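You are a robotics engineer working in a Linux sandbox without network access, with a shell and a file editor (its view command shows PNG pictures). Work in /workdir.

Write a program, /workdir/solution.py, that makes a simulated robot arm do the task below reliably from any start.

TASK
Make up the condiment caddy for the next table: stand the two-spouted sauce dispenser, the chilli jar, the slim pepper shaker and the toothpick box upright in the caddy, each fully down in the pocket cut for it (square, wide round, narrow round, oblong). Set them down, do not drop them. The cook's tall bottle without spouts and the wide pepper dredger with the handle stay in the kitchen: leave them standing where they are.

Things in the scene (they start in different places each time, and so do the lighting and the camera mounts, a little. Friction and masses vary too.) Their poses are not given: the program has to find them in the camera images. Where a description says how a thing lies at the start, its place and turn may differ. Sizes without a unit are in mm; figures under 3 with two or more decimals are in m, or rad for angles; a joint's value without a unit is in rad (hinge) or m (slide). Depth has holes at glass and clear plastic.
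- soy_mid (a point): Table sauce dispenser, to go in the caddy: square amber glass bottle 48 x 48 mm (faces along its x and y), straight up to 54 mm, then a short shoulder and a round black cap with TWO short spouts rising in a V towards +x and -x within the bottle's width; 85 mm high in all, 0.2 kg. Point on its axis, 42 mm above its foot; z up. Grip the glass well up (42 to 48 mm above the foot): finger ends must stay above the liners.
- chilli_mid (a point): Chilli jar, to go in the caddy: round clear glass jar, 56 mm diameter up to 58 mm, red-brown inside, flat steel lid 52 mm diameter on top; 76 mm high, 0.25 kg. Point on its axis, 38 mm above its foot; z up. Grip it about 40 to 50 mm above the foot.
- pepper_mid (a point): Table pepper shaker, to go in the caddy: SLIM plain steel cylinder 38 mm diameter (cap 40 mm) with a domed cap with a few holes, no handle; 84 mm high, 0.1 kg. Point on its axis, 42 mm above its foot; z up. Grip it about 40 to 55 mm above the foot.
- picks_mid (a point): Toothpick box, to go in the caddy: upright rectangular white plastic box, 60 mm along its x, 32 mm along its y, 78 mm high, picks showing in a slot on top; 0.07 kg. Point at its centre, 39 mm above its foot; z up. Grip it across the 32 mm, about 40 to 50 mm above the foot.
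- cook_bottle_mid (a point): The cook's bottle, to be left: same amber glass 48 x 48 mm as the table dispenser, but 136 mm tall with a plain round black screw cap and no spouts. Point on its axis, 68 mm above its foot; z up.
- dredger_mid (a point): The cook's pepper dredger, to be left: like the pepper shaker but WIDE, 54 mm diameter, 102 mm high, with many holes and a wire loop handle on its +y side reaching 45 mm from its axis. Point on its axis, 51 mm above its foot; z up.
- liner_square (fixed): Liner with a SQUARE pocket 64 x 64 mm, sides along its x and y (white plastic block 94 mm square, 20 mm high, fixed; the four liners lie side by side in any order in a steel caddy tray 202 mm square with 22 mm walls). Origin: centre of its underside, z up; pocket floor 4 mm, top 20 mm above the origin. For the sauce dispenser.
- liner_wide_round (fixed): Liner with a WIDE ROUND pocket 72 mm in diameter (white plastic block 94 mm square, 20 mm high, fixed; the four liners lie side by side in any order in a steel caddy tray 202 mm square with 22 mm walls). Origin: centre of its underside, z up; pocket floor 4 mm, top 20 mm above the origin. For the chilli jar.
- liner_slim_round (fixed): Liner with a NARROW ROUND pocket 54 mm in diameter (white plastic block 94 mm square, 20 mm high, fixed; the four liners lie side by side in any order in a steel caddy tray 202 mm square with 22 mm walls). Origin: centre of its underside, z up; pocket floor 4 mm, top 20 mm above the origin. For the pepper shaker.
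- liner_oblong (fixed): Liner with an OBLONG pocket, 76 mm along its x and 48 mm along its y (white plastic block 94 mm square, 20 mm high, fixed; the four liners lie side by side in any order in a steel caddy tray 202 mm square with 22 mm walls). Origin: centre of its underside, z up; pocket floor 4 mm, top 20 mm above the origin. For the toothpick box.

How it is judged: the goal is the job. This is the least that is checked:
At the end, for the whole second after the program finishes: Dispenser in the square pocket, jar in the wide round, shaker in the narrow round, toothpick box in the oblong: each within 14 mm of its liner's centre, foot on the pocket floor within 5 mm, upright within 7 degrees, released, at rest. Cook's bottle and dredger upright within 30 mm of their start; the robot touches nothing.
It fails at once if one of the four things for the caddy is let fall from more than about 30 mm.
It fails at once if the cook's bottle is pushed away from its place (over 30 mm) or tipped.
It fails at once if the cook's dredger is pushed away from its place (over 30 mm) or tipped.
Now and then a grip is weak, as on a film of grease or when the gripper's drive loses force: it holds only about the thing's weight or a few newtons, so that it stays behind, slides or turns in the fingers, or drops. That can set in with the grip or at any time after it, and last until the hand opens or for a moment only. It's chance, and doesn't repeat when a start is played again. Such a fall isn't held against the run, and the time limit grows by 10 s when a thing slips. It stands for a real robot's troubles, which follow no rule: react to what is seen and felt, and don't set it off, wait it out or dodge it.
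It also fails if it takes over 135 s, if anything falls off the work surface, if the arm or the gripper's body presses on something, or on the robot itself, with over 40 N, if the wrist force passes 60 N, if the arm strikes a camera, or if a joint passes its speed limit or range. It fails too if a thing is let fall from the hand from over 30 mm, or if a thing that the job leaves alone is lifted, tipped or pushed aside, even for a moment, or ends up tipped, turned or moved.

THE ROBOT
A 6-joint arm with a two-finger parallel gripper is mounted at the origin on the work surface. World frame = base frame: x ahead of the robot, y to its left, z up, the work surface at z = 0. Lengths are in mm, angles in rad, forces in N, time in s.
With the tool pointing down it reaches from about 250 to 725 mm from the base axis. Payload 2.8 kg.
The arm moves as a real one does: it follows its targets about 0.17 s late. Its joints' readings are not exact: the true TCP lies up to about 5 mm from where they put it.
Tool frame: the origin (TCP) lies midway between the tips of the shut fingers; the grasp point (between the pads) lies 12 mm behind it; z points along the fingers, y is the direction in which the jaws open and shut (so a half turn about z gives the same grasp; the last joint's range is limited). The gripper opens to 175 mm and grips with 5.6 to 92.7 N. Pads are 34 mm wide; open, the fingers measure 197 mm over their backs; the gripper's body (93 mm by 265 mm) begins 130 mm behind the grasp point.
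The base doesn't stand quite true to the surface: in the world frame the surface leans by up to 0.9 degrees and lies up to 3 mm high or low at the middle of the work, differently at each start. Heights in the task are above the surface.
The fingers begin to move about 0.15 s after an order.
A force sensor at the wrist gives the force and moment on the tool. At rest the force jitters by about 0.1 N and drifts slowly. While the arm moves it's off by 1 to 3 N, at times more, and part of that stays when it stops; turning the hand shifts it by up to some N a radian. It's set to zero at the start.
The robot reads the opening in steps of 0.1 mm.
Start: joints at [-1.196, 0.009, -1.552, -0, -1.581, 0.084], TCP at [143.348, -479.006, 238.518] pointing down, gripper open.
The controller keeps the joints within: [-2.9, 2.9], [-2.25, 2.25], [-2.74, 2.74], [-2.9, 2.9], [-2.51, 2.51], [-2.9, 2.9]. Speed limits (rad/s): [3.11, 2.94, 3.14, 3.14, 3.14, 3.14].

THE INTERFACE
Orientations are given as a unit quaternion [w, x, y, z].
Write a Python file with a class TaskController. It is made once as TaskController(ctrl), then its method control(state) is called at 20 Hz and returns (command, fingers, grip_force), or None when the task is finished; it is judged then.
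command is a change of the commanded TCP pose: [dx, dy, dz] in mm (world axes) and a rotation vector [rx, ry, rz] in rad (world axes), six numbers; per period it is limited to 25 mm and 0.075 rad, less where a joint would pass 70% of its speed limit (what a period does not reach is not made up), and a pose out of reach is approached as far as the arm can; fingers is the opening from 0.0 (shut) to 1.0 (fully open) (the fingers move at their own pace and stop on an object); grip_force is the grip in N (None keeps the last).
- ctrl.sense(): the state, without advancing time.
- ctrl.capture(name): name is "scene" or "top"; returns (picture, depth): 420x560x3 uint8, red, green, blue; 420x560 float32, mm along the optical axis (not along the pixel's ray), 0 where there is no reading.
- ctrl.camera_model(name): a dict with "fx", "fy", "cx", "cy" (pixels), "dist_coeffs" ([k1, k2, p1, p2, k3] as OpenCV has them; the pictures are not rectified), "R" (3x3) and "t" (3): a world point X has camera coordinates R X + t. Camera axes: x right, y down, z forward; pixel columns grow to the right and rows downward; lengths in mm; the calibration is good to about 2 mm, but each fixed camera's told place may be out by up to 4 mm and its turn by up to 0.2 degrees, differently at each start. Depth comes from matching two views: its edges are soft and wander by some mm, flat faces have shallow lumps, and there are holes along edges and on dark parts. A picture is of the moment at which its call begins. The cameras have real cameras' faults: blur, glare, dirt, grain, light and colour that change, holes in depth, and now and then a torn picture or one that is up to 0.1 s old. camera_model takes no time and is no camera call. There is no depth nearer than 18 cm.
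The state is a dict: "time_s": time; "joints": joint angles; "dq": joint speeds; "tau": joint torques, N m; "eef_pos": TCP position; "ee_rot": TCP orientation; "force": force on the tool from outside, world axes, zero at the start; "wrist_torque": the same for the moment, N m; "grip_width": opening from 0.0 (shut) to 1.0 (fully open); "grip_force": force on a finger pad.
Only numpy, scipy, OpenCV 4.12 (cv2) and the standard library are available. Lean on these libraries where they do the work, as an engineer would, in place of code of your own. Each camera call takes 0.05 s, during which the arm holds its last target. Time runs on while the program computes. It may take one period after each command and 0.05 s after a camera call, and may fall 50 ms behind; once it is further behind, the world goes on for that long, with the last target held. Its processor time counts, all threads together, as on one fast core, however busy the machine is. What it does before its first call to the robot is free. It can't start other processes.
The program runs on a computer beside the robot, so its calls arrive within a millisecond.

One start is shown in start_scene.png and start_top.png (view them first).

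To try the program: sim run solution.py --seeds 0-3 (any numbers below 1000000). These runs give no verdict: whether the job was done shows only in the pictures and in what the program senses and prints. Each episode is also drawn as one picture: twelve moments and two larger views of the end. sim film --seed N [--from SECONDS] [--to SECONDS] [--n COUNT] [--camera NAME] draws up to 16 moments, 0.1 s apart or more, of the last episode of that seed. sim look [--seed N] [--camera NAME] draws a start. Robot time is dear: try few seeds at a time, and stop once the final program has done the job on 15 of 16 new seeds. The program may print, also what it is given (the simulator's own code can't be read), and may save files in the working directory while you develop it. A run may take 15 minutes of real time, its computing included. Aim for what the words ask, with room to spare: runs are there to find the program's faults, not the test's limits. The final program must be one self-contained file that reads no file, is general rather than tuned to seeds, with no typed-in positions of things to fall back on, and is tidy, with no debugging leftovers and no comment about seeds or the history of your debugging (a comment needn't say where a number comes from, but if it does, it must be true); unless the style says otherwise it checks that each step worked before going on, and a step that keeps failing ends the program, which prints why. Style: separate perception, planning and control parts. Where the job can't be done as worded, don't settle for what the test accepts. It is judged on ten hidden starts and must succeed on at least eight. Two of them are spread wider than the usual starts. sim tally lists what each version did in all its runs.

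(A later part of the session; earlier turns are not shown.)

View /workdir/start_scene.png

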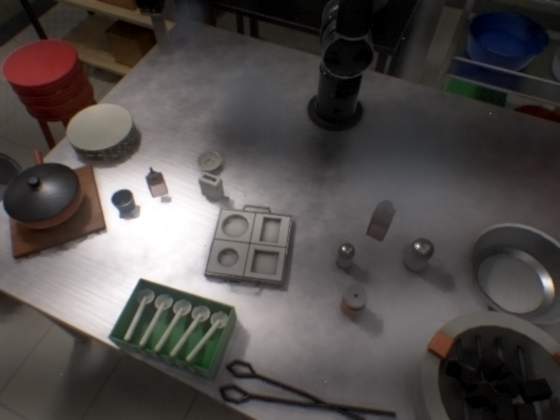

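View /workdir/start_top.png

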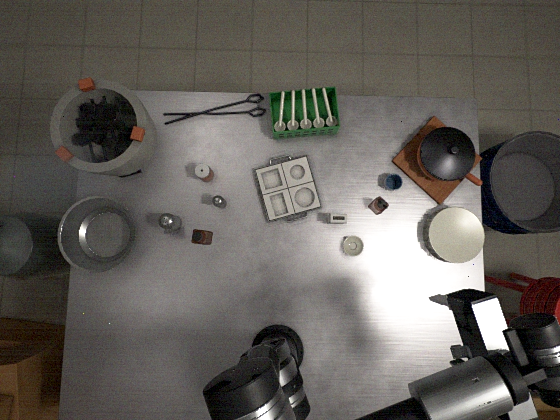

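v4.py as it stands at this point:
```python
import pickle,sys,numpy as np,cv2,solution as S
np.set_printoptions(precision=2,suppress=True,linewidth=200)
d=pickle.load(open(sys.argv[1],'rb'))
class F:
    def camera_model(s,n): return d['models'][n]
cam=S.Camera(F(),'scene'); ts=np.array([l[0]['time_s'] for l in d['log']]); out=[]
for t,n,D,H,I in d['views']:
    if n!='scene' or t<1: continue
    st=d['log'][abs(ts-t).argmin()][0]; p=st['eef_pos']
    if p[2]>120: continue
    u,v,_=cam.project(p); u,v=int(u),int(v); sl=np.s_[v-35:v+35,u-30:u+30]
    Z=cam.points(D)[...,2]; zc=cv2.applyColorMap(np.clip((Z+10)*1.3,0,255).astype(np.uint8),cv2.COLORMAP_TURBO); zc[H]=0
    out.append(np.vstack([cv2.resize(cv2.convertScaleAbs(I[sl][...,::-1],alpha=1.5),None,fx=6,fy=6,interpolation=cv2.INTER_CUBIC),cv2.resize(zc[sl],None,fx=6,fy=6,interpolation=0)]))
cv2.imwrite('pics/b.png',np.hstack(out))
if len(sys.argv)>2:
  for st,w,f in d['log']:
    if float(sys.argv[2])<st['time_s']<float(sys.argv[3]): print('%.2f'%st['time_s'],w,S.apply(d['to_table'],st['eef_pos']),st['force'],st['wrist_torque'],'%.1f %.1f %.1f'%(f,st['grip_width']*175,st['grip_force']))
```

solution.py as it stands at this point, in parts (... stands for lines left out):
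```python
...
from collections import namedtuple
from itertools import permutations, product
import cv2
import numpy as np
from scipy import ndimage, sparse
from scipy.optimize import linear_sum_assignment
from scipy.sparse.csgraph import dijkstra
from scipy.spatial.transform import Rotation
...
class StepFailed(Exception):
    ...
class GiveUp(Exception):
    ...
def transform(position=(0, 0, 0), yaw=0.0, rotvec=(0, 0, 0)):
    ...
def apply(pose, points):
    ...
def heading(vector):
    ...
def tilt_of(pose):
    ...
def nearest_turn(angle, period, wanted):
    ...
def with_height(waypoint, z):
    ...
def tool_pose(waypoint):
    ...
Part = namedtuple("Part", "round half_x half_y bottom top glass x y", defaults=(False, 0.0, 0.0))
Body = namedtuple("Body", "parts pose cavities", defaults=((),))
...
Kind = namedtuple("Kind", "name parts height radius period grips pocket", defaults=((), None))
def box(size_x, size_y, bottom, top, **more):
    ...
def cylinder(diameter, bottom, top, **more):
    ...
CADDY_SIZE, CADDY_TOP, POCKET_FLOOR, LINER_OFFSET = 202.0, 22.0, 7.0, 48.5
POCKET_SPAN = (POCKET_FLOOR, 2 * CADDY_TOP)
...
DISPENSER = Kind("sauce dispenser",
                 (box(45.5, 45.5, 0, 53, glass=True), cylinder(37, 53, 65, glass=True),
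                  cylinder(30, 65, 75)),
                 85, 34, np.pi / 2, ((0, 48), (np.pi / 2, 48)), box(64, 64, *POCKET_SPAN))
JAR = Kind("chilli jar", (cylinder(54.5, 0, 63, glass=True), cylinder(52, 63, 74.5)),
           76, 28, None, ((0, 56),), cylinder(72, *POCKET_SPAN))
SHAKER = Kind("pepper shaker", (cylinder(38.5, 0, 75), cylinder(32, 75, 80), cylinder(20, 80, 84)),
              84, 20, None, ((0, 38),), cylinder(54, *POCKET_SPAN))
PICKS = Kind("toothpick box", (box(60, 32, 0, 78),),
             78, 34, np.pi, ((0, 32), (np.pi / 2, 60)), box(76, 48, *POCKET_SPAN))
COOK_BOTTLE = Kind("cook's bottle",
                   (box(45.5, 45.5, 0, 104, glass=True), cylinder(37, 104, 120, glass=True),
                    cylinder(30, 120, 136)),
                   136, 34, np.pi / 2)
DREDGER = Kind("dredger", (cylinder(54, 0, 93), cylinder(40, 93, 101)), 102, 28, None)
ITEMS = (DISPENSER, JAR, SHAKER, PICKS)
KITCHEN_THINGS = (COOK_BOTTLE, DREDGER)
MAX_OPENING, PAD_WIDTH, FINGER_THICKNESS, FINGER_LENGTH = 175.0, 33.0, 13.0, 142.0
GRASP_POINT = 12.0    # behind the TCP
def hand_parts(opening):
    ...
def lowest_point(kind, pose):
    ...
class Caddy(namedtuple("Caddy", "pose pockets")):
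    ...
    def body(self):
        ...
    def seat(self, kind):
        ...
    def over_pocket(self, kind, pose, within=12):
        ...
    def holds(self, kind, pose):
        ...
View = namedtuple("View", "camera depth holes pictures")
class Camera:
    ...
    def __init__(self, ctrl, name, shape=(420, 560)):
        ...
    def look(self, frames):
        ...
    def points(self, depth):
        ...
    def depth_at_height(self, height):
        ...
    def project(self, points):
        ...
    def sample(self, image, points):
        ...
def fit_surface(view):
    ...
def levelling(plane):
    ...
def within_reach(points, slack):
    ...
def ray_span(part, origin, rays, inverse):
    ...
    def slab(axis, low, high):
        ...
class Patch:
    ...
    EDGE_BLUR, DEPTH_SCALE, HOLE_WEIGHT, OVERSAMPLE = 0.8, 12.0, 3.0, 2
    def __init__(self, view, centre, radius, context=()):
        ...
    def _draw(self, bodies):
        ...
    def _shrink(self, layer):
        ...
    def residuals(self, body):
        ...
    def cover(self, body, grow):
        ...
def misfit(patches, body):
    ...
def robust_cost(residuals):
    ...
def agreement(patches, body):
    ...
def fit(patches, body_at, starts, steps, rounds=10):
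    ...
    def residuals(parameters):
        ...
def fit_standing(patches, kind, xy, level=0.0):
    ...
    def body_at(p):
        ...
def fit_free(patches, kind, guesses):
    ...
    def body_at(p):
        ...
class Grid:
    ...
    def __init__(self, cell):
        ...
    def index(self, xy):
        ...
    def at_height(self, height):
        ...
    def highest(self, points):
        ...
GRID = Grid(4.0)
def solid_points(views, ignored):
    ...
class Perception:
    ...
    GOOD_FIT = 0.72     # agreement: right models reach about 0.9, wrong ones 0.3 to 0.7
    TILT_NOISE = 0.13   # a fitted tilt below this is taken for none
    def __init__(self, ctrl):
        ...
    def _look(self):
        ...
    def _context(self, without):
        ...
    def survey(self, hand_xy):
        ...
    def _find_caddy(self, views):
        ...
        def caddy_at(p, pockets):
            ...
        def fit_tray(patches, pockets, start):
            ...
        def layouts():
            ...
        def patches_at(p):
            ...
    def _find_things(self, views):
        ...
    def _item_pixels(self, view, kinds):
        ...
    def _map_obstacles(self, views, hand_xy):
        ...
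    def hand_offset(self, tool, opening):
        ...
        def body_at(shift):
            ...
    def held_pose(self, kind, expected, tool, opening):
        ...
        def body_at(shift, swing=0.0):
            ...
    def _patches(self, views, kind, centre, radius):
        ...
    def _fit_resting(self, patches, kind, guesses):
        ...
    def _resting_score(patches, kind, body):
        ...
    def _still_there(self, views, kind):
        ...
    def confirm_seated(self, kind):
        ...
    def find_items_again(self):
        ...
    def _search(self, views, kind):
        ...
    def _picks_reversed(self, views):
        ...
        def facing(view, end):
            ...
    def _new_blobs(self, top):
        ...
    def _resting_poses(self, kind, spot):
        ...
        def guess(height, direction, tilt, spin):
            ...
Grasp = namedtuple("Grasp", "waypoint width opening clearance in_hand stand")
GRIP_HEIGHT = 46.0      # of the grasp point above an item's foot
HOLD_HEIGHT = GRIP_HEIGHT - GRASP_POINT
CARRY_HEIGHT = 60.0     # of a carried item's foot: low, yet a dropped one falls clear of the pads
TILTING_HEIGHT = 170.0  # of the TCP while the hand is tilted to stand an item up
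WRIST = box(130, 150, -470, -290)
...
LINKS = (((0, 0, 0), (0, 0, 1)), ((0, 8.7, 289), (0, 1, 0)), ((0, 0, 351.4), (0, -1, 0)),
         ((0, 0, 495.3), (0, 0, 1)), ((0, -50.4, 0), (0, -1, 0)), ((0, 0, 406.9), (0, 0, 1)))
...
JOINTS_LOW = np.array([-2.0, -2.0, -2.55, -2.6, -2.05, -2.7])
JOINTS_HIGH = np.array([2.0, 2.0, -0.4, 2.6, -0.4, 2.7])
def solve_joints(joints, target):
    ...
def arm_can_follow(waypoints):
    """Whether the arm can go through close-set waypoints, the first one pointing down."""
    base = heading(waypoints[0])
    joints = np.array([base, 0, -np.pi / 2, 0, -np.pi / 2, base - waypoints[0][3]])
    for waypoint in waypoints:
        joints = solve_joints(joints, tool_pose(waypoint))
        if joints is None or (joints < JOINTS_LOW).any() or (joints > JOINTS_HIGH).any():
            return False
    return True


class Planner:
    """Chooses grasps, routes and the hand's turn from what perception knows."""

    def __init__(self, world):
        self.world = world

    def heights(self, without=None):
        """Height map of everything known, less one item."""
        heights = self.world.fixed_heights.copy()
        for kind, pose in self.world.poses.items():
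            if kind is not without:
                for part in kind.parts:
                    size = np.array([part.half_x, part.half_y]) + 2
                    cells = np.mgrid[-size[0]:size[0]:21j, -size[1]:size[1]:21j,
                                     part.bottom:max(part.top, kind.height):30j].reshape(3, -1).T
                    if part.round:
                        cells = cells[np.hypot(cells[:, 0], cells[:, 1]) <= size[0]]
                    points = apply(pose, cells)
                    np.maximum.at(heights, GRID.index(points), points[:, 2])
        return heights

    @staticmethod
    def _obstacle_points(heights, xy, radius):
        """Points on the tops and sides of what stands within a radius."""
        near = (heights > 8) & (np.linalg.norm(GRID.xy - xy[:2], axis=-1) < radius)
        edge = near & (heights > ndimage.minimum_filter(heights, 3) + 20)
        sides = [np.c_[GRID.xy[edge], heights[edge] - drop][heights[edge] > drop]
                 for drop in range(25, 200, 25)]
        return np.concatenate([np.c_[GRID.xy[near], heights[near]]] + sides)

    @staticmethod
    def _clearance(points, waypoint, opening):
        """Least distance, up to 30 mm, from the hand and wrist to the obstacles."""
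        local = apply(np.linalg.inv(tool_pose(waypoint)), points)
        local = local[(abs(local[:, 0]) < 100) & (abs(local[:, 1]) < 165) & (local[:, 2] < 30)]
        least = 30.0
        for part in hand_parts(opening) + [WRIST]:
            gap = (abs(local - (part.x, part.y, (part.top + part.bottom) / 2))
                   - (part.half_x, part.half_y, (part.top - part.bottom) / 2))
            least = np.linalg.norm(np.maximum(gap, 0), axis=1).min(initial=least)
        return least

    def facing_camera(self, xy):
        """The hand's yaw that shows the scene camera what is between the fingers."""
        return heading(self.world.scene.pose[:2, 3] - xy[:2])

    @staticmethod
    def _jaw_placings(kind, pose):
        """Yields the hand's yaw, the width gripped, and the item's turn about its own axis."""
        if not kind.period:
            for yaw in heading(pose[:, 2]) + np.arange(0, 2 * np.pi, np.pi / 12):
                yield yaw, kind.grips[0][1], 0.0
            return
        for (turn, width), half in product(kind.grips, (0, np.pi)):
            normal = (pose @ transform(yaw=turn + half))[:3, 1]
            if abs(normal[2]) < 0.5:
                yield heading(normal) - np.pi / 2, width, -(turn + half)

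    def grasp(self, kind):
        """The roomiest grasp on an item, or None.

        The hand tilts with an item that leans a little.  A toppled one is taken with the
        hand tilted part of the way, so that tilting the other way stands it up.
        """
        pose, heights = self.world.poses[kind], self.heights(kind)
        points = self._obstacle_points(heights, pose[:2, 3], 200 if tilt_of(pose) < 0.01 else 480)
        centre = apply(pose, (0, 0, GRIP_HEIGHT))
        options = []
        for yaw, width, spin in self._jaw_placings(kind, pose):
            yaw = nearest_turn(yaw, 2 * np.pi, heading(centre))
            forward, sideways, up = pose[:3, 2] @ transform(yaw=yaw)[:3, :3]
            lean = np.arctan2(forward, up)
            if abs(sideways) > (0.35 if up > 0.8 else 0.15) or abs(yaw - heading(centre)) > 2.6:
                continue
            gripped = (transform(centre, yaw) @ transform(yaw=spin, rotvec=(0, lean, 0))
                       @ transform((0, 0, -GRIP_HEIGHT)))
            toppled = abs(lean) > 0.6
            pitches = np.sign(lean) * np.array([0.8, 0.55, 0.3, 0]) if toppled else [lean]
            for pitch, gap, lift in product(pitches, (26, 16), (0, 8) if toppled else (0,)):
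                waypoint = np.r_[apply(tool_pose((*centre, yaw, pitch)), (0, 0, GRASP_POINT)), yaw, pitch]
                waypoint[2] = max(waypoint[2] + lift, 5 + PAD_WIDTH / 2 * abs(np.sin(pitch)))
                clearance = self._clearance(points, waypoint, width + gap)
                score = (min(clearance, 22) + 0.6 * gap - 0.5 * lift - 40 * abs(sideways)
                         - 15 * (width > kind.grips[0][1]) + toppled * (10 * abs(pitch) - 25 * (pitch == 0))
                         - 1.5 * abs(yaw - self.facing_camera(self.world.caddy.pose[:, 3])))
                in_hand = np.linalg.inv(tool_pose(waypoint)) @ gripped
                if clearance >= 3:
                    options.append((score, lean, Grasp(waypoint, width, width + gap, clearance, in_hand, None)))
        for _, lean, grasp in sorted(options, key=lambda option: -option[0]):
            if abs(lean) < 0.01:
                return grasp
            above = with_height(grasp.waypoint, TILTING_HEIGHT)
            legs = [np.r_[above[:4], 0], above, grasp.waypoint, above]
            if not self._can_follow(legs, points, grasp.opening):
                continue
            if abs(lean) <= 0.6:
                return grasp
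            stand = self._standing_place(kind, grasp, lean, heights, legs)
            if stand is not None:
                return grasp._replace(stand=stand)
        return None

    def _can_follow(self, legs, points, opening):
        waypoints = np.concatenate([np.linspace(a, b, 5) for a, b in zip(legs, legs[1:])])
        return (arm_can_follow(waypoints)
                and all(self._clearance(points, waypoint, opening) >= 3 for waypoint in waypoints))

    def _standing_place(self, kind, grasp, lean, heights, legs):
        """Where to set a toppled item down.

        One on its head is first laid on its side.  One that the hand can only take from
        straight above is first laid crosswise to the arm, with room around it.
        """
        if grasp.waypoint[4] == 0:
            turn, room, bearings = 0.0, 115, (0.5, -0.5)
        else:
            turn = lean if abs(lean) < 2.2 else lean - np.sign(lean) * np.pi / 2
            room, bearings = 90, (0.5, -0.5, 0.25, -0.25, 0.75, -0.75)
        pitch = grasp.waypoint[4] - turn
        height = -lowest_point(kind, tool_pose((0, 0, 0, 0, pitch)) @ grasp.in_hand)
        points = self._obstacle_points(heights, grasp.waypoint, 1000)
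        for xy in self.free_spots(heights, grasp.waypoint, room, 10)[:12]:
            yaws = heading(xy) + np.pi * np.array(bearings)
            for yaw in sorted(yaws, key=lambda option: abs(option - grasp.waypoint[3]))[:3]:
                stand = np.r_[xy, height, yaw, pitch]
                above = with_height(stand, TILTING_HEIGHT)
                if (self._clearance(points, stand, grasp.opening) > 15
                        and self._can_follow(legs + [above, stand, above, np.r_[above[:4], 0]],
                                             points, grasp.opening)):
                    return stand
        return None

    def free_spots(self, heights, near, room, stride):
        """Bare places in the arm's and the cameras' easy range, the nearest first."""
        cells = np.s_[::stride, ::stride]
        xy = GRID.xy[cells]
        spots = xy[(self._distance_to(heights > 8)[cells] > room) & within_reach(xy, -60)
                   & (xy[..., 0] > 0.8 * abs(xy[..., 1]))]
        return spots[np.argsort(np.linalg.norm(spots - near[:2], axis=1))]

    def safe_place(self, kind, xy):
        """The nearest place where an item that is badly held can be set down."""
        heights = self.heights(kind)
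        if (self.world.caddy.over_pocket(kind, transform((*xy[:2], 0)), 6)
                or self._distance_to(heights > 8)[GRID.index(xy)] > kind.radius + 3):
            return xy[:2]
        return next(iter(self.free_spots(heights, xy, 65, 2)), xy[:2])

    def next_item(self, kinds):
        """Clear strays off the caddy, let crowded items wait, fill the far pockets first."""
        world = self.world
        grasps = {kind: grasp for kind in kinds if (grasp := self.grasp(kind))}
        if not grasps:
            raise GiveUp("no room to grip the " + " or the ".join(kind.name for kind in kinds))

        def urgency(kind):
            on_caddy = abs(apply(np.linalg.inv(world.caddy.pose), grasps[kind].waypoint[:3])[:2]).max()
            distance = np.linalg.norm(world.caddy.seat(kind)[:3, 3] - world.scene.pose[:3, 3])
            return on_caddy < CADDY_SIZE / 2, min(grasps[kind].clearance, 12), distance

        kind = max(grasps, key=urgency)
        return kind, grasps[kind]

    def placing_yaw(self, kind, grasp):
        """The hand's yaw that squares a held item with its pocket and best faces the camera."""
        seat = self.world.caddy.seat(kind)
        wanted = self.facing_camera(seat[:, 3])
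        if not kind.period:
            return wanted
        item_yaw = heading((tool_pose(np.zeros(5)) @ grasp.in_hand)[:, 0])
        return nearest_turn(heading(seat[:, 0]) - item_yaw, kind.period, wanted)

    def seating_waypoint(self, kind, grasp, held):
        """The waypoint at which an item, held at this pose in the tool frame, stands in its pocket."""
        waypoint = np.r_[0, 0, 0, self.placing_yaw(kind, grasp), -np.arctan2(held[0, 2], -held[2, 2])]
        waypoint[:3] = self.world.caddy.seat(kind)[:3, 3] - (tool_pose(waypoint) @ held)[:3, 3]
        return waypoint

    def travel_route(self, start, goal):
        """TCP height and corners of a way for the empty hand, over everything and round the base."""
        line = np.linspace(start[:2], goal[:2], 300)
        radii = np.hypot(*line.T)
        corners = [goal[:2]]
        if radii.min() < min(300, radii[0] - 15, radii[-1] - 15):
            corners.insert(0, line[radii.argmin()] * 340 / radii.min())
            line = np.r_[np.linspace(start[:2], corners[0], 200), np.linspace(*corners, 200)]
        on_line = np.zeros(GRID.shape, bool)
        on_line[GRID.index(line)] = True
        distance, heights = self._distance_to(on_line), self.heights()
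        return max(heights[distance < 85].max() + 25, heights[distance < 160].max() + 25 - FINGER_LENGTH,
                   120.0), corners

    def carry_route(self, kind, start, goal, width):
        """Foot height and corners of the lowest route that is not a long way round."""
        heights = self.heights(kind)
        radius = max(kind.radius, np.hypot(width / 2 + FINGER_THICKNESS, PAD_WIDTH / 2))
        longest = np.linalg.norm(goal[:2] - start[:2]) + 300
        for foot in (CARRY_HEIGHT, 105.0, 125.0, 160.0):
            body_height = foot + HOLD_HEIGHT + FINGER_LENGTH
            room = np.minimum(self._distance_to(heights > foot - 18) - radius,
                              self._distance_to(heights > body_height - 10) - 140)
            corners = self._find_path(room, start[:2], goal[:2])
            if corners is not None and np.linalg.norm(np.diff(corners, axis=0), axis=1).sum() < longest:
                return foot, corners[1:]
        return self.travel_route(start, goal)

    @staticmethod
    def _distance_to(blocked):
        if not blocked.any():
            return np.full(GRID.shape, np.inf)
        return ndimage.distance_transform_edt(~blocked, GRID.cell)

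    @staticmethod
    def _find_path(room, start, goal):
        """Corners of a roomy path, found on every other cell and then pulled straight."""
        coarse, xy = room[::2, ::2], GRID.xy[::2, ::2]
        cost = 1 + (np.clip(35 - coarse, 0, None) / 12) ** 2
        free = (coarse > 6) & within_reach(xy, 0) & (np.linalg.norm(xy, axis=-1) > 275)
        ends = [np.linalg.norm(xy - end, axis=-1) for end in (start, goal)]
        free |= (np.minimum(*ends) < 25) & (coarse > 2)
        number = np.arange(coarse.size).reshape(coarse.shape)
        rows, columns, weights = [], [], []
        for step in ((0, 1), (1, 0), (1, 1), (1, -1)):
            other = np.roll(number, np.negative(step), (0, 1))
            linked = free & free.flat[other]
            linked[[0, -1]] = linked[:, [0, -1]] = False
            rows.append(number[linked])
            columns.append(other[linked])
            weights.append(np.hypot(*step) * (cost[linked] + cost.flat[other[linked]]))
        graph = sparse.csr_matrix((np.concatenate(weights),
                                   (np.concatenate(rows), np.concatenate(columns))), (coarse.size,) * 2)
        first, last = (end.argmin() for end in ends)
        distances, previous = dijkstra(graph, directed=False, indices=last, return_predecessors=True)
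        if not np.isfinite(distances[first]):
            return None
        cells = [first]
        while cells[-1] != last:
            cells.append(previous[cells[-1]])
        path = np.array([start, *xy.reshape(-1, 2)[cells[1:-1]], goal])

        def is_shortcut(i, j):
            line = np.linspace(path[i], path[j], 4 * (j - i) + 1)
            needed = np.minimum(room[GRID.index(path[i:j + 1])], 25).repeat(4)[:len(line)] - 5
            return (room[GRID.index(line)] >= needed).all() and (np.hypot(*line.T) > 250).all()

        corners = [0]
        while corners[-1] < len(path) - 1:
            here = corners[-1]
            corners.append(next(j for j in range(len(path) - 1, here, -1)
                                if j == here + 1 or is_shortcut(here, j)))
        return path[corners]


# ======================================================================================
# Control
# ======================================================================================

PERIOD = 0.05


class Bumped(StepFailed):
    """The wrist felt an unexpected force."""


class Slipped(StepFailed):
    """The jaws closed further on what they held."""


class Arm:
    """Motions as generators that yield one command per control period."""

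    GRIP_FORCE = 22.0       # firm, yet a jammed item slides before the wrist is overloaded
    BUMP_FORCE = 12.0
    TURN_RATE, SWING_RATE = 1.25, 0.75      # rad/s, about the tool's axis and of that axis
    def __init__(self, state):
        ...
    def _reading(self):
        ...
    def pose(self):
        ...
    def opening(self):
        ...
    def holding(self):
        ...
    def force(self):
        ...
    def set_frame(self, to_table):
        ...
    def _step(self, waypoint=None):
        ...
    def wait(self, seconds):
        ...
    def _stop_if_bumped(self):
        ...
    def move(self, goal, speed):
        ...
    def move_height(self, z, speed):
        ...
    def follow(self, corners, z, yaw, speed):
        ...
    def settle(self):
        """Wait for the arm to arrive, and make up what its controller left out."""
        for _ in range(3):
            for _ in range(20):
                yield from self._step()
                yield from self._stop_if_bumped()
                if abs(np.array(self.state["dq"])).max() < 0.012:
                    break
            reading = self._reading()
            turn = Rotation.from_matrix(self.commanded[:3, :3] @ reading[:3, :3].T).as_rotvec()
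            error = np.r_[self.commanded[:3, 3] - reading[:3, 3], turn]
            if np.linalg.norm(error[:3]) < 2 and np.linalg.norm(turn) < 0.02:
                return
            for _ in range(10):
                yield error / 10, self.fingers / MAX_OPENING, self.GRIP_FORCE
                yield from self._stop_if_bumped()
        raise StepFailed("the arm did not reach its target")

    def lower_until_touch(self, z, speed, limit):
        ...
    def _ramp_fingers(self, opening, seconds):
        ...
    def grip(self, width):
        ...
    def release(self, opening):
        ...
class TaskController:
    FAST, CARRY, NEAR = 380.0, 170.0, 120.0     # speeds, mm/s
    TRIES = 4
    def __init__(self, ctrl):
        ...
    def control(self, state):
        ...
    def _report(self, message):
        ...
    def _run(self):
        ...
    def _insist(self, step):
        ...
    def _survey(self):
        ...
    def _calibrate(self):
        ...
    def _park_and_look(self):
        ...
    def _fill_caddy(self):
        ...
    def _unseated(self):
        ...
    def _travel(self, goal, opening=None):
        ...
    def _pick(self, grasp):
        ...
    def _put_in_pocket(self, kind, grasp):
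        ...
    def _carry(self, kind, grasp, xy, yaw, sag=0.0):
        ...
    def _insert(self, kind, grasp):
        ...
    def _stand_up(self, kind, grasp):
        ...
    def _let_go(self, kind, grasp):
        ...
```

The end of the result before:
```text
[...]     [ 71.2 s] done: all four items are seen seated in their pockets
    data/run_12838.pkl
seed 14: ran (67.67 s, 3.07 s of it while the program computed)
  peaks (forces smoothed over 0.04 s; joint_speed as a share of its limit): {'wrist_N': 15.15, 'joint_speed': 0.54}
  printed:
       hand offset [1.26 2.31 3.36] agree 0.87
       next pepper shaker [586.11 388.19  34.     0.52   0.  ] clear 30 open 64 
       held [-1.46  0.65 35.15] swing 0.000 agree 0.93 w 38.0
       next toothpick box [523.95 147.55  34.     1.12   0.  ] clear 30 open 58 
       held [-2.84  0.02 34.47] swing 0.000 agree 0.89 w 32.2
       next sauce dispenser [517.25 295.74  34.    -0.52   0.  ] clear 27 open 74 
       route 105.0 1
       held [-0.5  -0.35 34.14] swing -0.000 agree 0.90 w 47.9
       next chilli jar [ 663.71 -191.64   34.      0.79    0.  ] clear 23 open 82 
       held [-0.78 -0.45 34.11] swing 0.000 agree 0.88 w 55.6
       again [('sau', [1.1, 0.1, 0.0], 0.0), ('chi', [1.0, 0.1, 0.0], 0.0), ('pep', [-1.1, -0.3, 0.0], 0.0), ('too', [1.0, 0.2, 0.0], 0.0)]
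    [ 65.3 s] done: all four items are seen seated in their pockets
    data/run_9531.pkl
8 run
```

```bash
cd /workdir; python3 v4.py data/run_34563.pkl 8.3 11.6 | cut -c1-110; cat > t9.py <<'E'
import pickle,glob,numpy as np,solution as S
np.set_printoptions(precision=2,suppress=True,linewidth=200)
for f in sorted(glob.glob('data/run_*.pkl')):
    d=pickle.load(open(f,'rb')); L=d['log']; e=[]
    for i in range(len(L)-1):
        if L[i][2]!=L[i+1][2] and L[i][2]>0 and L[i+1][2]==0 and L[i][1][2]<50: e.append(S.apply(d['to_table'],L[i][0]['eef_pos'])-L[i][1][:3])
    print(f,*e)
E
python3 t9.py
```

```text
data/run_12318.pkl [ 0.16 -0.36  0.72] [-0.25  0.77 -1.06] [-0.15  0.65 -0.9 ] [-0.38  1.26 -0.91]
data/run_12838.pkl [ 0.44  1.18 -0.53] [-0.28 -0.73  0.16] [ 1.81 -1.78  0.96] [-0.13 -0.78  0.12]
data/run_13870.pkl [-0.44  0.74 -1.14] [ 0.05  0.91 -0.36] [ 0.02  0.76 -0.61] [ 0.02  0.76 -0.61] [ 0.04  0.75 -0.59] [ 0.05  0.74 -0.58] [ 0.05  0.73 -0.58]
data/run_15221.pkl [-0.18 -1.    0.78] [ 0.14 -0.31  0.69] [-0.29 -0.83  0.69] [ 0.27 -0.48  0.69]
data/run_15902.pkl [-0.46 -1.75 -0.33] [ 0.31  0.79 -0.24] [-0.11 -1.35 -0.86] [-0.01  0.78  0.3 ]
data/run_17829.pkl [-0.48  0.51 -1.67] [ 0.08  0.4  -0.62] [-0.04  0.32 -0.63]
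data/run_19233.pkl [-0.08 -0.03  0.67] [ 0.11 -0.48  0.79] [ 0.13 -0.29  0.7 ] [ 0.02 -0.13  0.72] [ 0.03 -0.68  0.7 ] [-0.73  1.19 -0.86]
data/run_26683.pkl [ 0.   -0.18  0.36] [0.25 0.04 0.44] [ 0.12 -0.13  0.54] [0.09 0.02 0.56] [0.09 0.01 0.53]
data/run_27489.pkl [ 0.04 -0.03  0.38] [-0.01 -0.08  0.34] [0.17 0.09 0.33]
data/run_3162.pkl [-0.54 -1.62 -0.64] [ 0.2   1.24 -0.24] [ 0.15  1.29 -0.26] [ 0.11  1.26 -0.34]
data/run_34563.pkl [ 0.92  1.59 -0.89] [-0.05  0.51 -0.96] [-0.72  1.55 -1.41] [ 1.26 -1.55  0.8 ]
data/run_3497.pkl [ 0.17 -0.17  0.58] [ 0.15 -0.15  0.4 ] [ 0.04 -0.12  0.36] [ 0.1  -0.05  0.39]
data/run_5371.pkl [ 0.01  0.54 -1.01] [-0.08  0.45 -1.21] [ 0.01  0.53 -1.01] [-0.03  0.38 -1.08]
data/run_921.pkl [ 0.06 -0.11  0.43] [ 0.1  -0.01  0.59] [0.08 0.01 0.58] [ 0.05 -0.11  0.39] [ 0.04 -0.02  0.41]
data/run_9531.pkl [-0.15  0.36  0.59] [-0.02 -0.63 -1.02] [-0.27 -0.19 -0.57] [ 0.01 -0.66 -0.43]
Traceback (most recent call last):
  File "/workdir/v4.py", line 13, in <module>
    out.append(np.vstack([cv2.resize(cv2.convertScaleAbs(I[sl][...,::-1],alpha=1.5),None,fx=6,fy=6,interpolation=cv2.INTER_CUBIC),cv2.resize(zc[sl],None,fx=6,fy=6,interpolation=0)]))
                                                         ~^^^^
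TypeError: tuple indices must be integers or slices, not tuple
```

```bash
cd /workdir; sed -i 's/I\[sl\]/I[-1][sl]/' v4.py; python3 v4.py data/run_34563.pkl 8.3 11.4 | awk 'NR%2==0'| cut -c1-100; sed -i 's/if np.linalg.norm(error\[:3\]) < 2 and np.linalg.norm(turn) < 0.02:/if np.linalg.norm(error[:3]) < self.STICTION and np.linalg.norm(turn) < 0.03:/; s/^    BUMP_FORCE = 12.0/    BUMP_FORCE = 12.0\n    STICTION = 4.0          # the arm may come to rest this far from its target/' solution.py; cat solution.py
```

```text
8.36 [ 440.33 -203.83  120.      0.21    0.  ] [ 486.63 -135.95  119.88] [ 0.49 -0.61  0.8 ] [ 0.02 
8.46 [ 419.15 -234.56  120.      0.14    0.  ] [ 465.9  -166.01  120.22] [ 0.88 -1.53 -0.15] [-0.02 
8.56 [ 398.35 -264.73  120.      0.07    0.  ] [ 444.96 -196.53  120.31] [ 0.27 -1.26 -0.23] [-0.01 
8.66 [ 382.85 -287.21  120.      0.02    0.  ] [ 424.04 -227.18  120.35] [-0.03 -1.77  0.9 ] [-0.04 
8.76 [ 377.17 -295.45  120.      0.      0.  ] [ 404.13 -256.09  120.37] [-0.8  -2.94 -0.86] [-0.15 
8.86 [ 376.78 -296.01  120.      0.      0.  ] [ 388.76 -277.69  120.26] [-1.41 -3.11 -0.74] [-0.25 
8.96 [ 376.78 -296.01  120.      0.      0.  ] [ 380.78 -288.4   120.29] [-1.51 -2.49 -0.2 ] [-0.17 
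9.06 [ 376.78 -296.01  120.      0.      0.  ] [ 378.91 -291.99  120.32] [ 0.5  -1.93 -0.11] [-0.05 
9.16 [ 376.78 -296.01  120.      0.      0.  ] [ 378.82 -292.86  120.34] [ 0.6  -1.51  0.05] [ 0.01 
9.26 [ 376.78 -296.01  120.      0.      0.  ] [ 378.55 -293.42  120.2 ] [ 0.48 -1.46 -0.24] [ 0.03 
9.36 [ 376.78 -296.01  120.      0.      0.  ] [ 378.03 -294.37  120.1 ] [ 0.63 -1.38 -0.29] [ 0.03 
9.46 [ 376.78 -296.01  120.      0.      0.  ] [ 377.33 -295.38  119.69] [ 0.51 -1.29 -0.25] [ 0.   
9.56 [ 376.78 -296.01  120.      0.      0.  ] [ 376.62 -296.27  119.23] [ 0.32 -1.1  -0.47] [ 0.   
9.66 [ 376.78 -296.01  120.      0.      0.  ] [ 376.04 -297.09  118.94] [ 0.42 -0.96 -0.13] [ 0.   
9.76 [ 376.78 -296.01  120.      0.      0.  ] [ 375.6  -297.67  118.75] [ 0.33 -1.26  0.15] [ 0.01 
9.86 [ 376.78 -296.01  120.      0.      0.  ] [ 375.51 -297.81  118.72] [ 0.34 -1.1   0.14] [-0.   
9.96 [ 376.78 -296.01  120.      0.      0.  ] [ 375.5  -297.81  118.71] [ 0.29 -1.09  0.24] [0.01 0
10.06 [ 376.78 -296.01  120.      0.      0.  ] [ 375.5  -297.81  118.71] [ 0.32 -1.15  0.22] [-0.  
10.16 [ 376.78 -296.01  120.      0.      0.  ] [ 375.48 -297.81  118.71] [ 0.3  -1.09  0.2 ] [ 0.01
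10.26 [ 376.78 -296.01  120.      0.      0.  ] [ 375.5  -297.82  118.72] [ 0.33 -1.11  0.13] [-0.  
10.36 [ 376.78 -296.01  120.      0.      0.  ] [ 375.5  -297.81  118.72] [ 0.28 -1.05  0.07] [0.01 
10.46 [ 376.78 -296.01  120.      0.      0.  ] [ 375.64 -297.64  118.72] [ 0.44 -1.34 -0.14] [ 0.  
10.56 [ 376.78 -296.01  120.      0.      0.  ] [ 376.02 -297.16  118.72] [ 0.42 -1.48 -0.22] [ 0.01
10.66 [ 376.78 -296.01  120.      0.      0.  ] [ 376.17 -296.48  119.13] [ 0.36 -1.39 -0.02] [0.02 
10.76 [ 376.78 -296.01  120.      0.      0.  ] [ 376.8  -295.99  120.02] [ 0.29 -1.46  0.39] [ 0.02
10.86 [ 376.78 -296.01  120.      0.      0.  ] [ 377.37 -295.46  120.69] [ 0.36 -1.47  0.07] [ 0.01
10.96 [ 376.78 -296.01  120.      0.      0.  ] [ 377.65 -295.14  121.02] [ 0.36 -1.41  0.21] [0.   
11.06 [ 376.78 -296.01  120.      0.      0.  ] [ 377.72 -295.02  121.12] [ 0.12 -1.42  0.19] [ 0.03
11.16 [ 376.78 -296.01  120.      0.      0.  ] [ 377.76 -294.95  121.14] [ 0.21 -1.43  0.22] [ 0.  
11.26 [ 376.38 -296.33  120.21   -0.      0.  ] [ 377.77 -294.91  121.18] [ 0.09 -1.38  0.08] [-0.01
11.36 [ 370.41 -301.01  123.23   -0.03    0.  ] [ 377.76 -294.88  121.21] [ 0.27 -1.52  0.02] [-0.  
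"""Make up a condiment caddy: stand four table items in their pockets.

Perception fits simple solid models to the depth pictures, planning picks grasps and
routes on a height map, control moves the arm under force and grip guards, and the job
at the end of the file strings them together and checks every step.

Lengths are in mm, angles in rad.  Unless said otherwise, poses are in the table frame:
the scene camera's idea of the world, levelled so that the work surface is z = 0.
"""
from collections import namedtuple
from itertools import permutations, product

import cv2
import numpy as np
from scipy import ndimage, sparse
from scipy.optimize import linear_sum_assignment
from scipy.sparse.csgraph import dijkstra
from scipy.spatial.transform import Rotation

cv2.setNumThreads(1)


class StepFailed(Exception):
    """A step did not work; the job may look again and retry."""


class GiveUp(Exception):
    """The job cannot go on."""


# ======================================================================================
# Geometry and models
# ======================================================================================

def transform(position=(0, 0, 0), yaw=0.0, rotvec=(0, 0, 0)):
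    """Pose turned by yaw about z, then by rotvec, then moved to position."""
    pose = np.eye(4)
    c, s = np.cos(yaw), np.sin(yaw)
    pose[:3, :3] = cv2.Rodrigues(np.array(rotvec, float))[0] @ [[c, -s, 0], [s, c, 0], [0, 0, 1]]
    pose[:3, 3] = position
    return pose


def apply(pose, points):
    return np.asarray(points) @ pose[:3, :3].T + pose[:3, 3]


def heading(vector):
    return np.arctan2(vector[1], vector[0])


def tilt_of(pose):
    return np.arccos(np.clip(pose[2, 2], -1, 1))


def nearest_turn(angle, period, wanted):
    """The angle + k * period that lies closest to wanted."""
    return angle + period * np.round((wanted - angle) / period)


def with_height(waypoint, z):
    return np.r_[waypoint[:2], z, waypoint[3:]]


def tool_pose(waypoint):
    """Pose of a waypoint (x, y, z, yaw, pitch); the jaws' axis is always level."""
    yaw, pitch = waypoint[3:]
    return (transform(waypoint[:3], yaw) @ transform(rotvec=(0, pitch, 0))
            @ np.diag([1.0, -1.0, -1.0, 1.0]))


Part = namedtuple("Part", "round half_x half_y bottom top glass x y", defaults=(False, 0.0, 0.0))
Body = namedtuple("Body", "parts pose cavities", defaults=((),))
# radius: of the footprint; period: of its symmetry about z, None if round;
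# grips: (hand's yaw from the thing's, width), the preferred first; pocket: its cavity.
Kind = namedtuple("Kind", "name parts height radius period grips pocket", defaults=((), None))


def box(size_x, size_y, bottom, top, **more):
    return Part(False, size_x / 2, size_y / 2, bottom, top, **more)


def cylinder(diameter, bottom, top, **more):
    return Part(True, diameter / 2, diameter / 2, bottom, top, **more)


CADDY_SIZE, CADDY_TOP, POCKET_FLOOR, LINER_OFFSET = 202.0, 22.0, 7.0, 48.5
POCKET_SPAN = (POCKET_FLOOR, 2 * CADDY_TOP)

# Glass parts have the size of the hole they leave in depth, a little under the true size.
DISPENSER = Kind("sauce dispenser",
                 (box(45.5, 45.5, 0, 53, glass=True), cylinder(37, 53, 65, glass=True),
                  cylinder(30, 65, 75)),
                 85, 34, np.pi / 2, ((0, 48), (np.pi / 2, 48)), box(64, 64, *POCKET_SPAN))
JAR = Kind("chilli jar", (cylinder(54.5, 0, 63, glass=True), cylinder(52, 63, 74.5)),
           76, 28, None, ((0, 56),), cylinder(72, *POCKET_SPAN))
SHAKER = Kind("pepper shaker", (cylinder(38.5, 0, 75), cylinder(32, 75, 80), cylinder(20, 80, 84)),
              84, 20, None, ((0, 38),), cylinder(54, *POCKET_SPAN))
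PICKS = Kind("toothpick box", (box(60, 32, 0, 78),),
             78, 34, np.pi, ((0, 32), (np.pi / 2, 60)), box(76, 48, *POCKET_SPAN))
COOK_BOTTLE = Kind("cook's bottle",
                   (box(45.5, 45.5, 0, 104, glass=True), cylinder(37, 104, 120, glass=True),
                    cylinder(30, 120, 136)),
                   136, 34, np.pi / 2)
DREDGER = Kind("dredger", (cylinder(54, 0, 93), cylinder(40, 93, 101)), 102, 28, None)
ITEMS = (DISPENSER, JAR, SHAKER, PICKS)
KITCHEN_THINGS = (COOK_BOTTLE, DREDGER)

MAX_OPENING, PAD_WIDTH, FINGER_THICKNESS, FINGER_LENGTH = 175.0, 33.0, 13.0, 142.0
GRASP_POINT = 12.0    # behind the TCP


def hand_parts(opening):
    """The body, its side bracket, and two fingers on their carriages, in the tool frame."""
    parts = [box(56, 265, -280, -158), box(38, 60, -260, -170, x=-47)]
    for side in (1, -1):
        parts.append(box(PAD_WIDTH, FINGER_THICKNESS, -FINGER_LENGTH, -1,
                         y=side * (opening + FINGER_THICKNESS) / 2))
        parts.append(box(56, 42, -158, -FINGER_LENGTH, y=side * (opening + 42) / 2))
    return parts


def lowest_point(kind, pose):
    """Height of the lowest point of a thing at this pose."""
    x, y, z, origin = pose[2]
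    return origin + min(min(z * part.bottom, z * part.top)
                        - (part.half_x * np.hypot(x, y) if part.round
                           else part.half_x * abs(x) + part.half_y * abs(y)) for part in kind.parts)


class Caddy(namedtuple("Caddy", "pose pockets")):
    """The tray's pose and, for each item, its pocket as a cavity in the tray's frame."""

    def body(self):
        return Body((box(CADDY_SIZE, CADDY_SIZE, 0, CADDY_TOP),), self.pose,
                    tuple(self.pockets.values()))

    def seat(self, kind):
        """Pose of an item that stands in the middle of its pocket."""
        pocket = self.pockets[kind]
        yaw = np.pi / 2 if pocket.half_y > pocket.half_x else 0.0
        return self.pose @ transform((pocket.x, pocket.y, POCKET_FLOOR), yaw)

    def over_pocket(self, kind, pose, within=12):
        return np.linalg.norm(pose[:2, 3] - self.seat(kind)[:2, 3]) < within

    def holds(self, kind, pose):
        """Whether an item at this pose is fully down in its pocket."""
        return self.over_pocket(kind, pose) and pose[2, 3] < POCKET_FLOOR + 5 and tilt_of(pose) < 0.1


# ======================================================================================
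# Perception
# ======================================================================================

View = namedtuple("View", "camera depth holes pictures")


class Camera:
    """A fixed depth camera; pose takes camera coordinates to the table frame."""

    def __init__(self, ctrl, name, shape=(420, 560)):
        model = ctrl.camera_model(name)
        self.ctrl, self.name = ctrl, name
        self.matrix = np.array([[model["fx"], 0, model["cx"]], [0, model["fy"], model["cy"]],
                                [0, 0, 1]])
        self.distortion = np.array(model["dist_coeffs"], float)
        self.pose = np.eye(4)
        self.pose[:3, :3] = np.transpose(model["R"])
        self.pose[:3, 3] = -self.pose[:3, :3] @ model["t"]
        x, y = np.meshgrid(np.arange(shape[1]), np.arange(shape[0]))
        pixels = np.dstack([x, y]).reshape(-1, 1, 2).astype(np.float32)
        rays = cv2.undistortPoints(pixels, self.matrix, self.distortion).reshape(*shape, 2)
        self.rays = np.dstack([rays, np.ones(shape, np.float32)])

    def look(self, frames):
        """The mean of several pictures; a hole is where none of them has depth."""
        pictures, depths = zip(*(self.ctrl.capture(self.name) for _ in range(frames)))
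        count = np.count_nonzero(depths, axis=0)
        depth = (np.sum(depths, axis=0) / np.maximum(count, 1)).astype(np.float32)
        return View(self, depth, count == 0, pictures)

    def points(self, depth):
        return apply(self.pose, self.rays * depth[..., None])

    def depth_at_height(self, height):
        return ((height - self.pose[2, 3]) / (self.rays @ self.pose[2, :3])).astype(np.float32)

    def project(self, points):
        """Pixel columns, rows and depths of points."""
        local = apply(np.linalg.inv(self.pose), points)
        x, y = local[..., 0] / local[..., 2], local[..., 1] / local[..., 2]
        k1, k2, p1, p2, k3 = self.distortion
        r2 = x * x + y * y
        radial = 1 + r2 * (k1 + r2 * (k2 + r2 * k3))
        xd = x * radial + 2 * p1 * x * y + p2 * (r2 + 2 * x * x)
        yd = y * radial + 2 * p2 * x * y + p1 * (r2 + 2 * y * y)
        return (self.matrix[0, 0] * xd + self.matrix[0, 2],
                self.matrix[1, 1] * yd + self.matrix[1, 2], local[..., 2])

    def sample(self, image, points):
        """The image's values where a 2D array of points is seen."""
        u, v, _ = self.project(points)
        return cv2.remap(image.astype(np.float32), u.astype(np.float32), v.astype(np.float32),
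                         cv2.INTER_LINEAR)


def fit_surface(view):
    """Slopes along x and y, and height at the base, of the work surface."""
    points = view.camera.points(view.depth)[::3, ::3].reshape(-1, 3)
    points = points[(abs(points[:, 2]) < 25) & within_reach(points, 0) & (points[:, 0] > 100)]
    if len(points) < 500:
        raise GiveUp(f"the {view.camera.name} camera does not show the work surface")
    design = np.c_[points[:, :2], np.ones(len(points))]
    near = np.ones(len(points), bool)
    for band in (10, 6, 4, 3, 3):
        plane = np.linalg.lstsq(design[near], points[near, 2], rcond=None)[0]
        near = abs(points[:, 2] - design @ plane) < band
    return plane


def levelling(plane):
    return transform(rotvec=(-plane[1], plane[0], 0)) @ transform((0, 0, -plane[2]))


def within_reach(points, slack):
    radius = np.hypot(points[..., 0], points[..., 1])
    return (radius > 250 - slack) & (radius < 725 + slack)


def ray_span(part, origin, rays, inverse):
    """Depths at which rays enter and leave a part; a miss leaves before it enters."""
    def slab(axis, low, high):
        a, b = np.float32(low) * inverse[axis], np.float32(high) * inverse[axis]
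        return np.minimum(a, b), np.maximum(a, b)

    x, y = np.float32(part.x - origin[0]), np.float32(part.y - origin[1])
    enter, leave = slab(2, part.bottom - origin[2], part.top - origin[2])
    if part.round:
        norm = rays[0] ** 2 + rays[1] ** 2 + np.float32(1e-12)
        middle = (x * rays[0] + y * rays[1]) / norm
        square = (np.float32(part.half_x ** 2) - (middle * rays[0] - x) ** 2
                  - (middle * rays[1] - y) ** 2) / norm
        half = np.copysign(np.sqrt(abs(square)), square)
        return np.maximum(enter, middle - half), np.minimum(leave, middle + half)
    for near, far in (slab(0, x - part.half_x, x + part.half_x),
                      slab(1, y - part.half_y, y + part.half_y)):
        enter, leave = np.maximum(enter, near), np.minimum(leave, far)
    return enter, leave


class Patch:
    """The part of a view around a point, to be compared with rendered models.

    Models are drawn over the table and the context bodies as the camera would show
    them: with soft edges, and with holes at glass.
    """

    EDGE_BLUR, DEPTH_SCALE, HOLE_WEIGHT, OVERSAMPLE = 0.8, 12.0, 3.0, 2

    def __init__(self, view, centre, radius, context=()):
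        camera = view.camera
        u, v, depth = camera.project(np.array(centre, float))
        size = int(radius * camera.matrix[0, 0] / depth) + 2
        row = int(np.clip(v, 0, view.depth.shape[0] - 1))
        column = int(np.clip(u, 0, view.depth.shape[1] - 1))
        self.window = np.s_[max(row - size, 0):row + size + 1,
                            max(column - size, 0):column + size + 1]
        self.depth = view.depth[self.window]
        self.holes = view.holes[self.window].astype(np.float32)
        rays = cv2.resize(camera.rays[self.window], None, fx=self.OVERSAMPLE, fy=self.OVERSAMPLE)
        self.fine_shape = rays.shape[:2]
        self.origin = camera.pose[:3, 3]
        self.rays = (camera.pose[:3, :3] @ rays.reshape(-1, 3).T).astype(np.float32)
        table = np.float32(-self.origin[2]) / self.rays[2]
        self.backdrop = table, np.zeros_like(table)
< truncated lines 308-1019 >
...ere + 1 or is_shortcut(here, j)))
        return path[corners]


# ======================================================================================
# Control
# ======================================================================================

PERIOD = 0.05


class Bumped(StepFailed):
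    """The wrist felt an unexpected force."""


class Slipped(StepFailed):
    """The jaws closed further on what they held."""


class Arm:
    """Motions as generators that yield one command per control period."""

    GRIP_FORCE = 22.0       # firm, yet a jammed item slides before the wrist is overloaded
    BUMP_FORCE = 12.0
    STICTION = 4.0          # the arm may come to rest this far from its target
    TURN_RATE, SWING_RATE = 1.25, 0.75      # rad/s, about the tool's axis and of that axis

    def __init__(self, state):
        self.state = state
        self.to_table = np.eye(4)       # from the robot's readings to the table frame
        self.commanded = self._reading()
        self.waypoint = np.r_[self.commanded[:3, 3], heading(self.commanded[:, 0]), 0]
        self.fingers = self.opening
        self.held_width = None          # while set, a narrower opening counts as a slip
        self.free_force = self.force    # as felt at the start of the last move

    def _reading(self):
        pose = np.eye(4)
        pose[:3, :3] = Rotation.from_quat(self.state["ee_rot"], scalar_first=True).as_matrix()
        pose[:3, 3] = self.state["eef_pos"]
        return pose

    @property
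    def pose(self):
        return self.to_table @ self._reading()

    @property
    def opening(self):
        return self.state["grip_width"] * MAX_OPENING

    @property
    def holding(self):
        return self.fingers == 0 and self.opening > 8

    @property
    def force(self):
        return np.array(self.state["force"])

    def set_frame(self, to_table):
        self.to_table = to_table
        self.waypoint[:3] = apply(to_table, self.commanded[:3, 3])

    def _step(self, waypoint=None):
        if waypoint is not None:
            self.waypoint = np.array(waypoint, float)
        target = np.linalg.inv(self.to_table) @ tool_pose(self.waypoint)
        turn = Rotation.from_matrix(target[:3, :3] @ self.commanded[:3, :3].T).as_rotvec()
        command = np.r_[target[:3, 3] - self.commanded[:3, 3], turn]
        self.commanded = target
        yield command, self.fingers / MAX_OPENING, self.GRIP_FORCE
        if self.held_width is not None and self.opening < self.held_width - 2:
            self.held_width = None
            raise Slipped("it slipped in the fingers")

    def wait(self, seconds):
        for _ in range(round(seconds / PERIOD)):
            yield from self._step()

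    def _stop_if_bumped(self):
        """On a new force, pull the target back to where the hand is and raise."""
        if (np.linalg.norm(self.force - self.free_force) > self.BUMP_FORCE
                and np.linalg.norm(self.force) > np.linalg.norm(self.free_force)):
            lead = self.waypoint[:3] - self.pose[:3, 3]
            for _ in range(2):
                yield from self._step(self.waypoint - np.r_[lead / 2, 0, 0])
            raise Bumped("the hand met something")

    def move(self, goal, speed):
        """A smooth straight move whose peak speed is the given one."""
        start, self.free_force = self.waypoint.copy(), self.force
        change = goal - start
        swing = abs(change[4]) + abs(change[3]) * np.sin(max(abs(start[4]), abs(goal[4])))
        seconds = max(np.linalg.norm(change[:3]) / speed, abs(change[3]) / self.TURN_RATE,
                      swing / self.SWING_RATE)
        ramp = min(0.35, max(seconds, 0.15))
        profile = np.convolve(np.ones(int(seconds / PERIOD) + 1), np.hanning(round(ramp / PERIOD) + 2)[1:-1])
        for share in np.cumsum(profile) / profile.sum():
            yield from self._step(start + share * change)
            yield from self._stop_if_bumped()

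    def move_height(self, z, speed):
        yield from self.move(with_height(self.waypoint, z), speed)

    def follow(self, corners, z, yaw, speed):
        """Go through corners at a height, pointing down and turning to a yaw on the way."""
        legs = np.linalg.norm(np.diff([self.waypoint[:2], *corners], axis=0), axis=1) + 1e-6
        yaws = self.waypoint[3] + np.cumsum(legs) / legs.sum() * (yaw - self.waypoint[3])
        for corner, corner_yaw in zip(corners, yaws):
            yield from self.move(np.r_[corner, z, corner_yaw, 0], speed)

    def settle(self):
        """Wait for the arm to arrive, and make up what its controller left out."""
        for _ in range(3):
            for _ in range(20):
                yield from self._step()
                yield from self._stop_if_bumped()
                if abs(np.array(self.state["dq"])).max() < 0.012:
                    break
            reading = self._reading()
            turn = Rotation.from_matrix(self.commanded[:3, :3] @ reading[:3, :3].T).as_rotvec()
            error = np.r_[self.commanded[:3, 3] - reading[:3, 3], turn]
            if np.linalg.norm(error[:3]) < self.STICTION and np.linalg.norm(turn) < 0.03:
                return
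            for _ in range(10):
                yield error / 10, self.fingers / MAX_OPENING, self.GRIP_FORCE
                yield from self._stop_if_bumped()
        raise StepFailed("the arm did not reach its target")

    def lower_until_touch(self, z, speed, limit):
        """Go down to z at most; returns whether something bore on the hand first."""
        unloaded = self.force[2]
        while self.pose[2, 3] > z + 1 and self.waypoint[2] > z - 3:
            yield from self._step(self.waypoint - (0, 0, speed * PERIOD, 0, 0))
            if self.force[2] - unloaded > limit:
                yield from self._step(with_height(self.waypoint, self.pose[2, 3] + 0.3))
                return True
        return False

    def _ramp_fingers(self, opening, seconds):
        for self.fingers in np.linspace(self.opening, opening, round(seconds / PERIOD) + 1)[1:]:
            yield from self._step()

    def grip(self, width):
        """Close gently on something of the given width."""
        yield from self._ramp_fingers(width - 6, 0.45)
        self.fingers = 0.0
        yield from self.wait(0.45)
        closed = self.opening
        if abs(closed - width) > 5:
            yield from self.release(max(closed, width) + 14)
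            raise StepFailed(f"the jaws closed to {closed:.0f} mm, not {width:.0f} mm")
        self.held_width = closed

    def release(self, opening):
        self.held_width = None
        self.fingers = opening
        for _ in range(20):
            yield from self._step()
            if self.opening > opening - 2:
                return


# ======================================================================================
# The job
# ======================================================================================

class TaskController:
    FAST, CARRY, NEAR = 380.0, 170.0, 120.0     # speeds, mm/s
    TRIES = 4

    def __init__(self, ctrl):
        self.world = Perception(ctrl)
        self.planner = Planner(self.world)
        self.arm = Arm(ctrl.sense())
        self.parking = self.arm.waypoint.copy()
        self.job = self._run()

    def control(self, state):
        self.arm.state = state
        return next(self.job, None)

    def _report(self, message):
        print(f"[{self.arm.state['time_s']:5.1f} s] {message}")

    def _run(self):
        try:
            yield from self._insist(self._survey)
            yield from self._insist(self._calibrate)
            yield from self._fill_caddy()
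            self._report("done: all four items are seen seated in their pockets")
        except (GiveUp, StepFailed) as reason:
            self._report(f"giving up: {reason}")

    def _insist(self, step):
        for _ in range(self.TRIES):
            try:
                return (yield from step())
            except StepFailed as reason:
                self._report(reason)
                last = reason
        raise GiveUp(f"{last} ({self.TRIES} tries)")

    def _survey(self):
        yield from self.arm.wait(PERIOD)
        self.arm.set_frame(self.world.survey(self.parking[:2]))

    def _calibrate(self):
        """Show the shut fingers to the scene camera over the caddy, to line up arm and camera."""
        arm, middle = self.arm, self.world.caddy.pose[:2, 3]
        arm.fingers = 0.0
        yield from self._travel(np.r_[middle, 75, self.planner.facing_camera(middle), 0])
        arm.set_frame(transform(self.world.hand_offset(arm.pose, arm.opening)) @ arm.to_table)

    def _park_and_look(self):
        yield from self._travel(self.parking)
        self.world.find_items_again()

    def _fill_caddy(self):
        setbacks = dict.fromkeys(ITEMS, 0)
        while waiting := self._unseated():
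            kind, grasp = self.planner.next_item(waiting)
            try:
                yield from self._pick(grasp)
                if grasp.stand is None:
                    yield from self._put_in_pocket(kind, grasp)
                    self._report(f"{kind.name}: in its pocket")
                    if not self._unseated():
                        yield from self._insist(self._park_and_look)
                    continue
                reason = "it had toppled"
                yield from self._stand_up(kind, grasp)
            except StepFailed as failure:
                reason = failure
                yield from self._insist(lambda: self._let_go(kind, grasp))
            self._report(f"{kind.name}: {reason}")
            yield from self._insist(self._park_and_look)
            setbacks[kind] += 1
            if setbacks[kind] > self.TRIES and kind in self._unseated():
                raise GiveUp(f"the {kind.name} keeps failing, last because {reason}")

    def _unseated(self):
        return [kind for kind in ITEMS if not self.world.caddy.holds(kind, self.world.poses[kind])]

    def _travel(self, goal, opening=None):
        """Take the empty hand up, across and down to a waypoint; it crosses pointing down."""
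        arm = self.arm
        height, corners = self.planner.travel_route(arm.waypoint, goal)
        if max(abs(arm.waypoint[4]), abs(goal[4])) > 0.01:
            height = max(height, TILTING_HEIGHT)
        if arm.waypoint[2] < height:
            yield from arm.move_height(height, self.FAST / 2)
        if abs(arm.waypoint[4]) > 0.01:
            yield from arm.move(np.r_[arm.waypoint[:4], 0], self.FAST)
        if opening is not None:
            arm.fingers = opening
        yield from arm.follow(corners, max(height, goal[2]), goal[3], self.FAST)
        if abs(goal[4]) > 0.01:
            yield from arm.move(np.r_[arm.waypoint[:4], goal[4]], self.FAST)
        yield from arm.settle()
        if goal[2] < height:
            yield from arm.move(goal, self.NEAR)
            yield from arm.settle()

    def _pick(self, grasp):
        yield from self._travel(grasp.waypoint, grasp.opening)
        yield from self.arm.grip(grasp.width)

    def _put_in_pocket(self, kind, grasp):
        arm = self.arm
        seat = self.world.caddy.seat(kind)[:, 3]
        facing = self.planner.facing_camera(seat)
        yaw = np.clip(self.planner.placing_yaw(kind, grasp), facing - 0.7, facing + 0.7)
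        yield from self._carry(kind, grasp, seat, yaw)
        yield from self._insert(kind, grasp)
        yield from arm.release(grasp.width + 14)
        yield from arm.move_height(135, self.NEAR)
        yield from arm.move(np.r_[arm.waypoint[:2], 150, facing, 0], self.NEAR)
        self.world.confirm_seated(kind)

    def _carry(self, kind, grasp, xy, yaw, sag=0.0):
        """Lift the held item and bring it over a place; sag allows for its hanging low."""
        arm = self.arm
        foot, corners = self.planner.carry_route(kind, arm.waypoint, xy, grasp.width)
        low = CARRY_HEIGHT + HOLD_HEIGHT + sag
        height = max(foot + HOLD_HEIGHT + sag, arm.waypoint[2])
        yield from arm.move_height(height, self.NEAR)
        yield from arm.wait(0.2)
        yield from arm.follow(corners, height, yaw, self.CARRY)
        if height > low + 1:
            yield from arm.settle()
            yield from arm.move_height(low, self.NEAR)

    def _insert(self, kind, grasp):
        """See how the item sits in the hand, line it up, and lower it to the pocket's floor."""
        arm, seat = self.arm, self.world.caddy.seat(kind)
        lookout = arm.waypoint.copy()
        for _ in range(self.TRIES):
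            yield from arm.settle()
            tool = arm.pose
            seen = self.world.held_pose(kind, tool @ grasp.in_hand, tool, arm.opening)
            if seen is None:
                self._report(f"{kind.name}: not seen in the hand")
                continue
            goal = self.planner.seating_waypoint(kind, grasp, np.linalg.inv(tool) @ seen)
            rim = goal[2] + CADDY_TOP - POCKET_FLOOR
            yield from arm.move(with_height(goal, max(arm.waypoint[2], rim + 15)), self.NEAR)
            yield from arm.move_height(rim + 8, self.NEAR * 0.7)
            yield from arm.settle()
            if not (yield from arm.lower_until_touch(goal[2] + 7, 16, 3.0)):
                yield from arm.lower_until_touch(goal[2] - 9, 8, 1.5)
            if arm.pose[2, 3] < goal[2] + 7.5:
                self.world.poses[kind] = seat
                return
            self._report(f"{kind.name}: stopped {arm.pose[2, 3] - goal[2]:.0f} mm above the floor")
            yield from arm.move_height(lookout[2], self.NEAR)
            yield from arm.move(lookout, self.NEAR)
        raise StepFailed("it would not go into its pocket")

    def _stand_up(self, kind, grasp):
        """Turn a toppled item in the air and set it down on bare table."""
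        arm = self.arm
        yield from arm.move_height(TILTING_HEIGHT, self.NEAR)
        yield from arm.move(with_height(grasp.stand, TILTING_HEIGHT), self.CARRY)
        yield from arm.settle()
        yield from arm.move_height(grasp.stand[2] + 18, self.NEAR)
        yield from arm.settle()
        yield from arm.lower_until_touch(grasp.stand[2] - 8, 12, 2.5)
        self.world.poses[kind] = arm.pose @ grasp.in_hand
        yield from arm.release(grasp.opening)

    def _let_go(self, kind, grasp):
        """After a failure: stop, and set down in a safe place whatever is still held."""
        arm = self.arm
        arm.held_width = None
        yield from arm.wait(0.5)
        if not arm.holding:
            return
        place = self.planner.safe_place(kind, arm.waypoint)
        if np.linalg.norm(place - arm.waypoint[:2]) > 1:
            arm.held_width = arm.opening
            yield from self._carry(kind, grasp, place, arm.waypoint[3], sag=30)
            yield from arm.settle()
            arm.held_width = None
        yield from arm.lower_until_touch(HOLD_HEIGHT - 4, 14, 3.0)
        yield from arm.release(grasp.width + 16)
```

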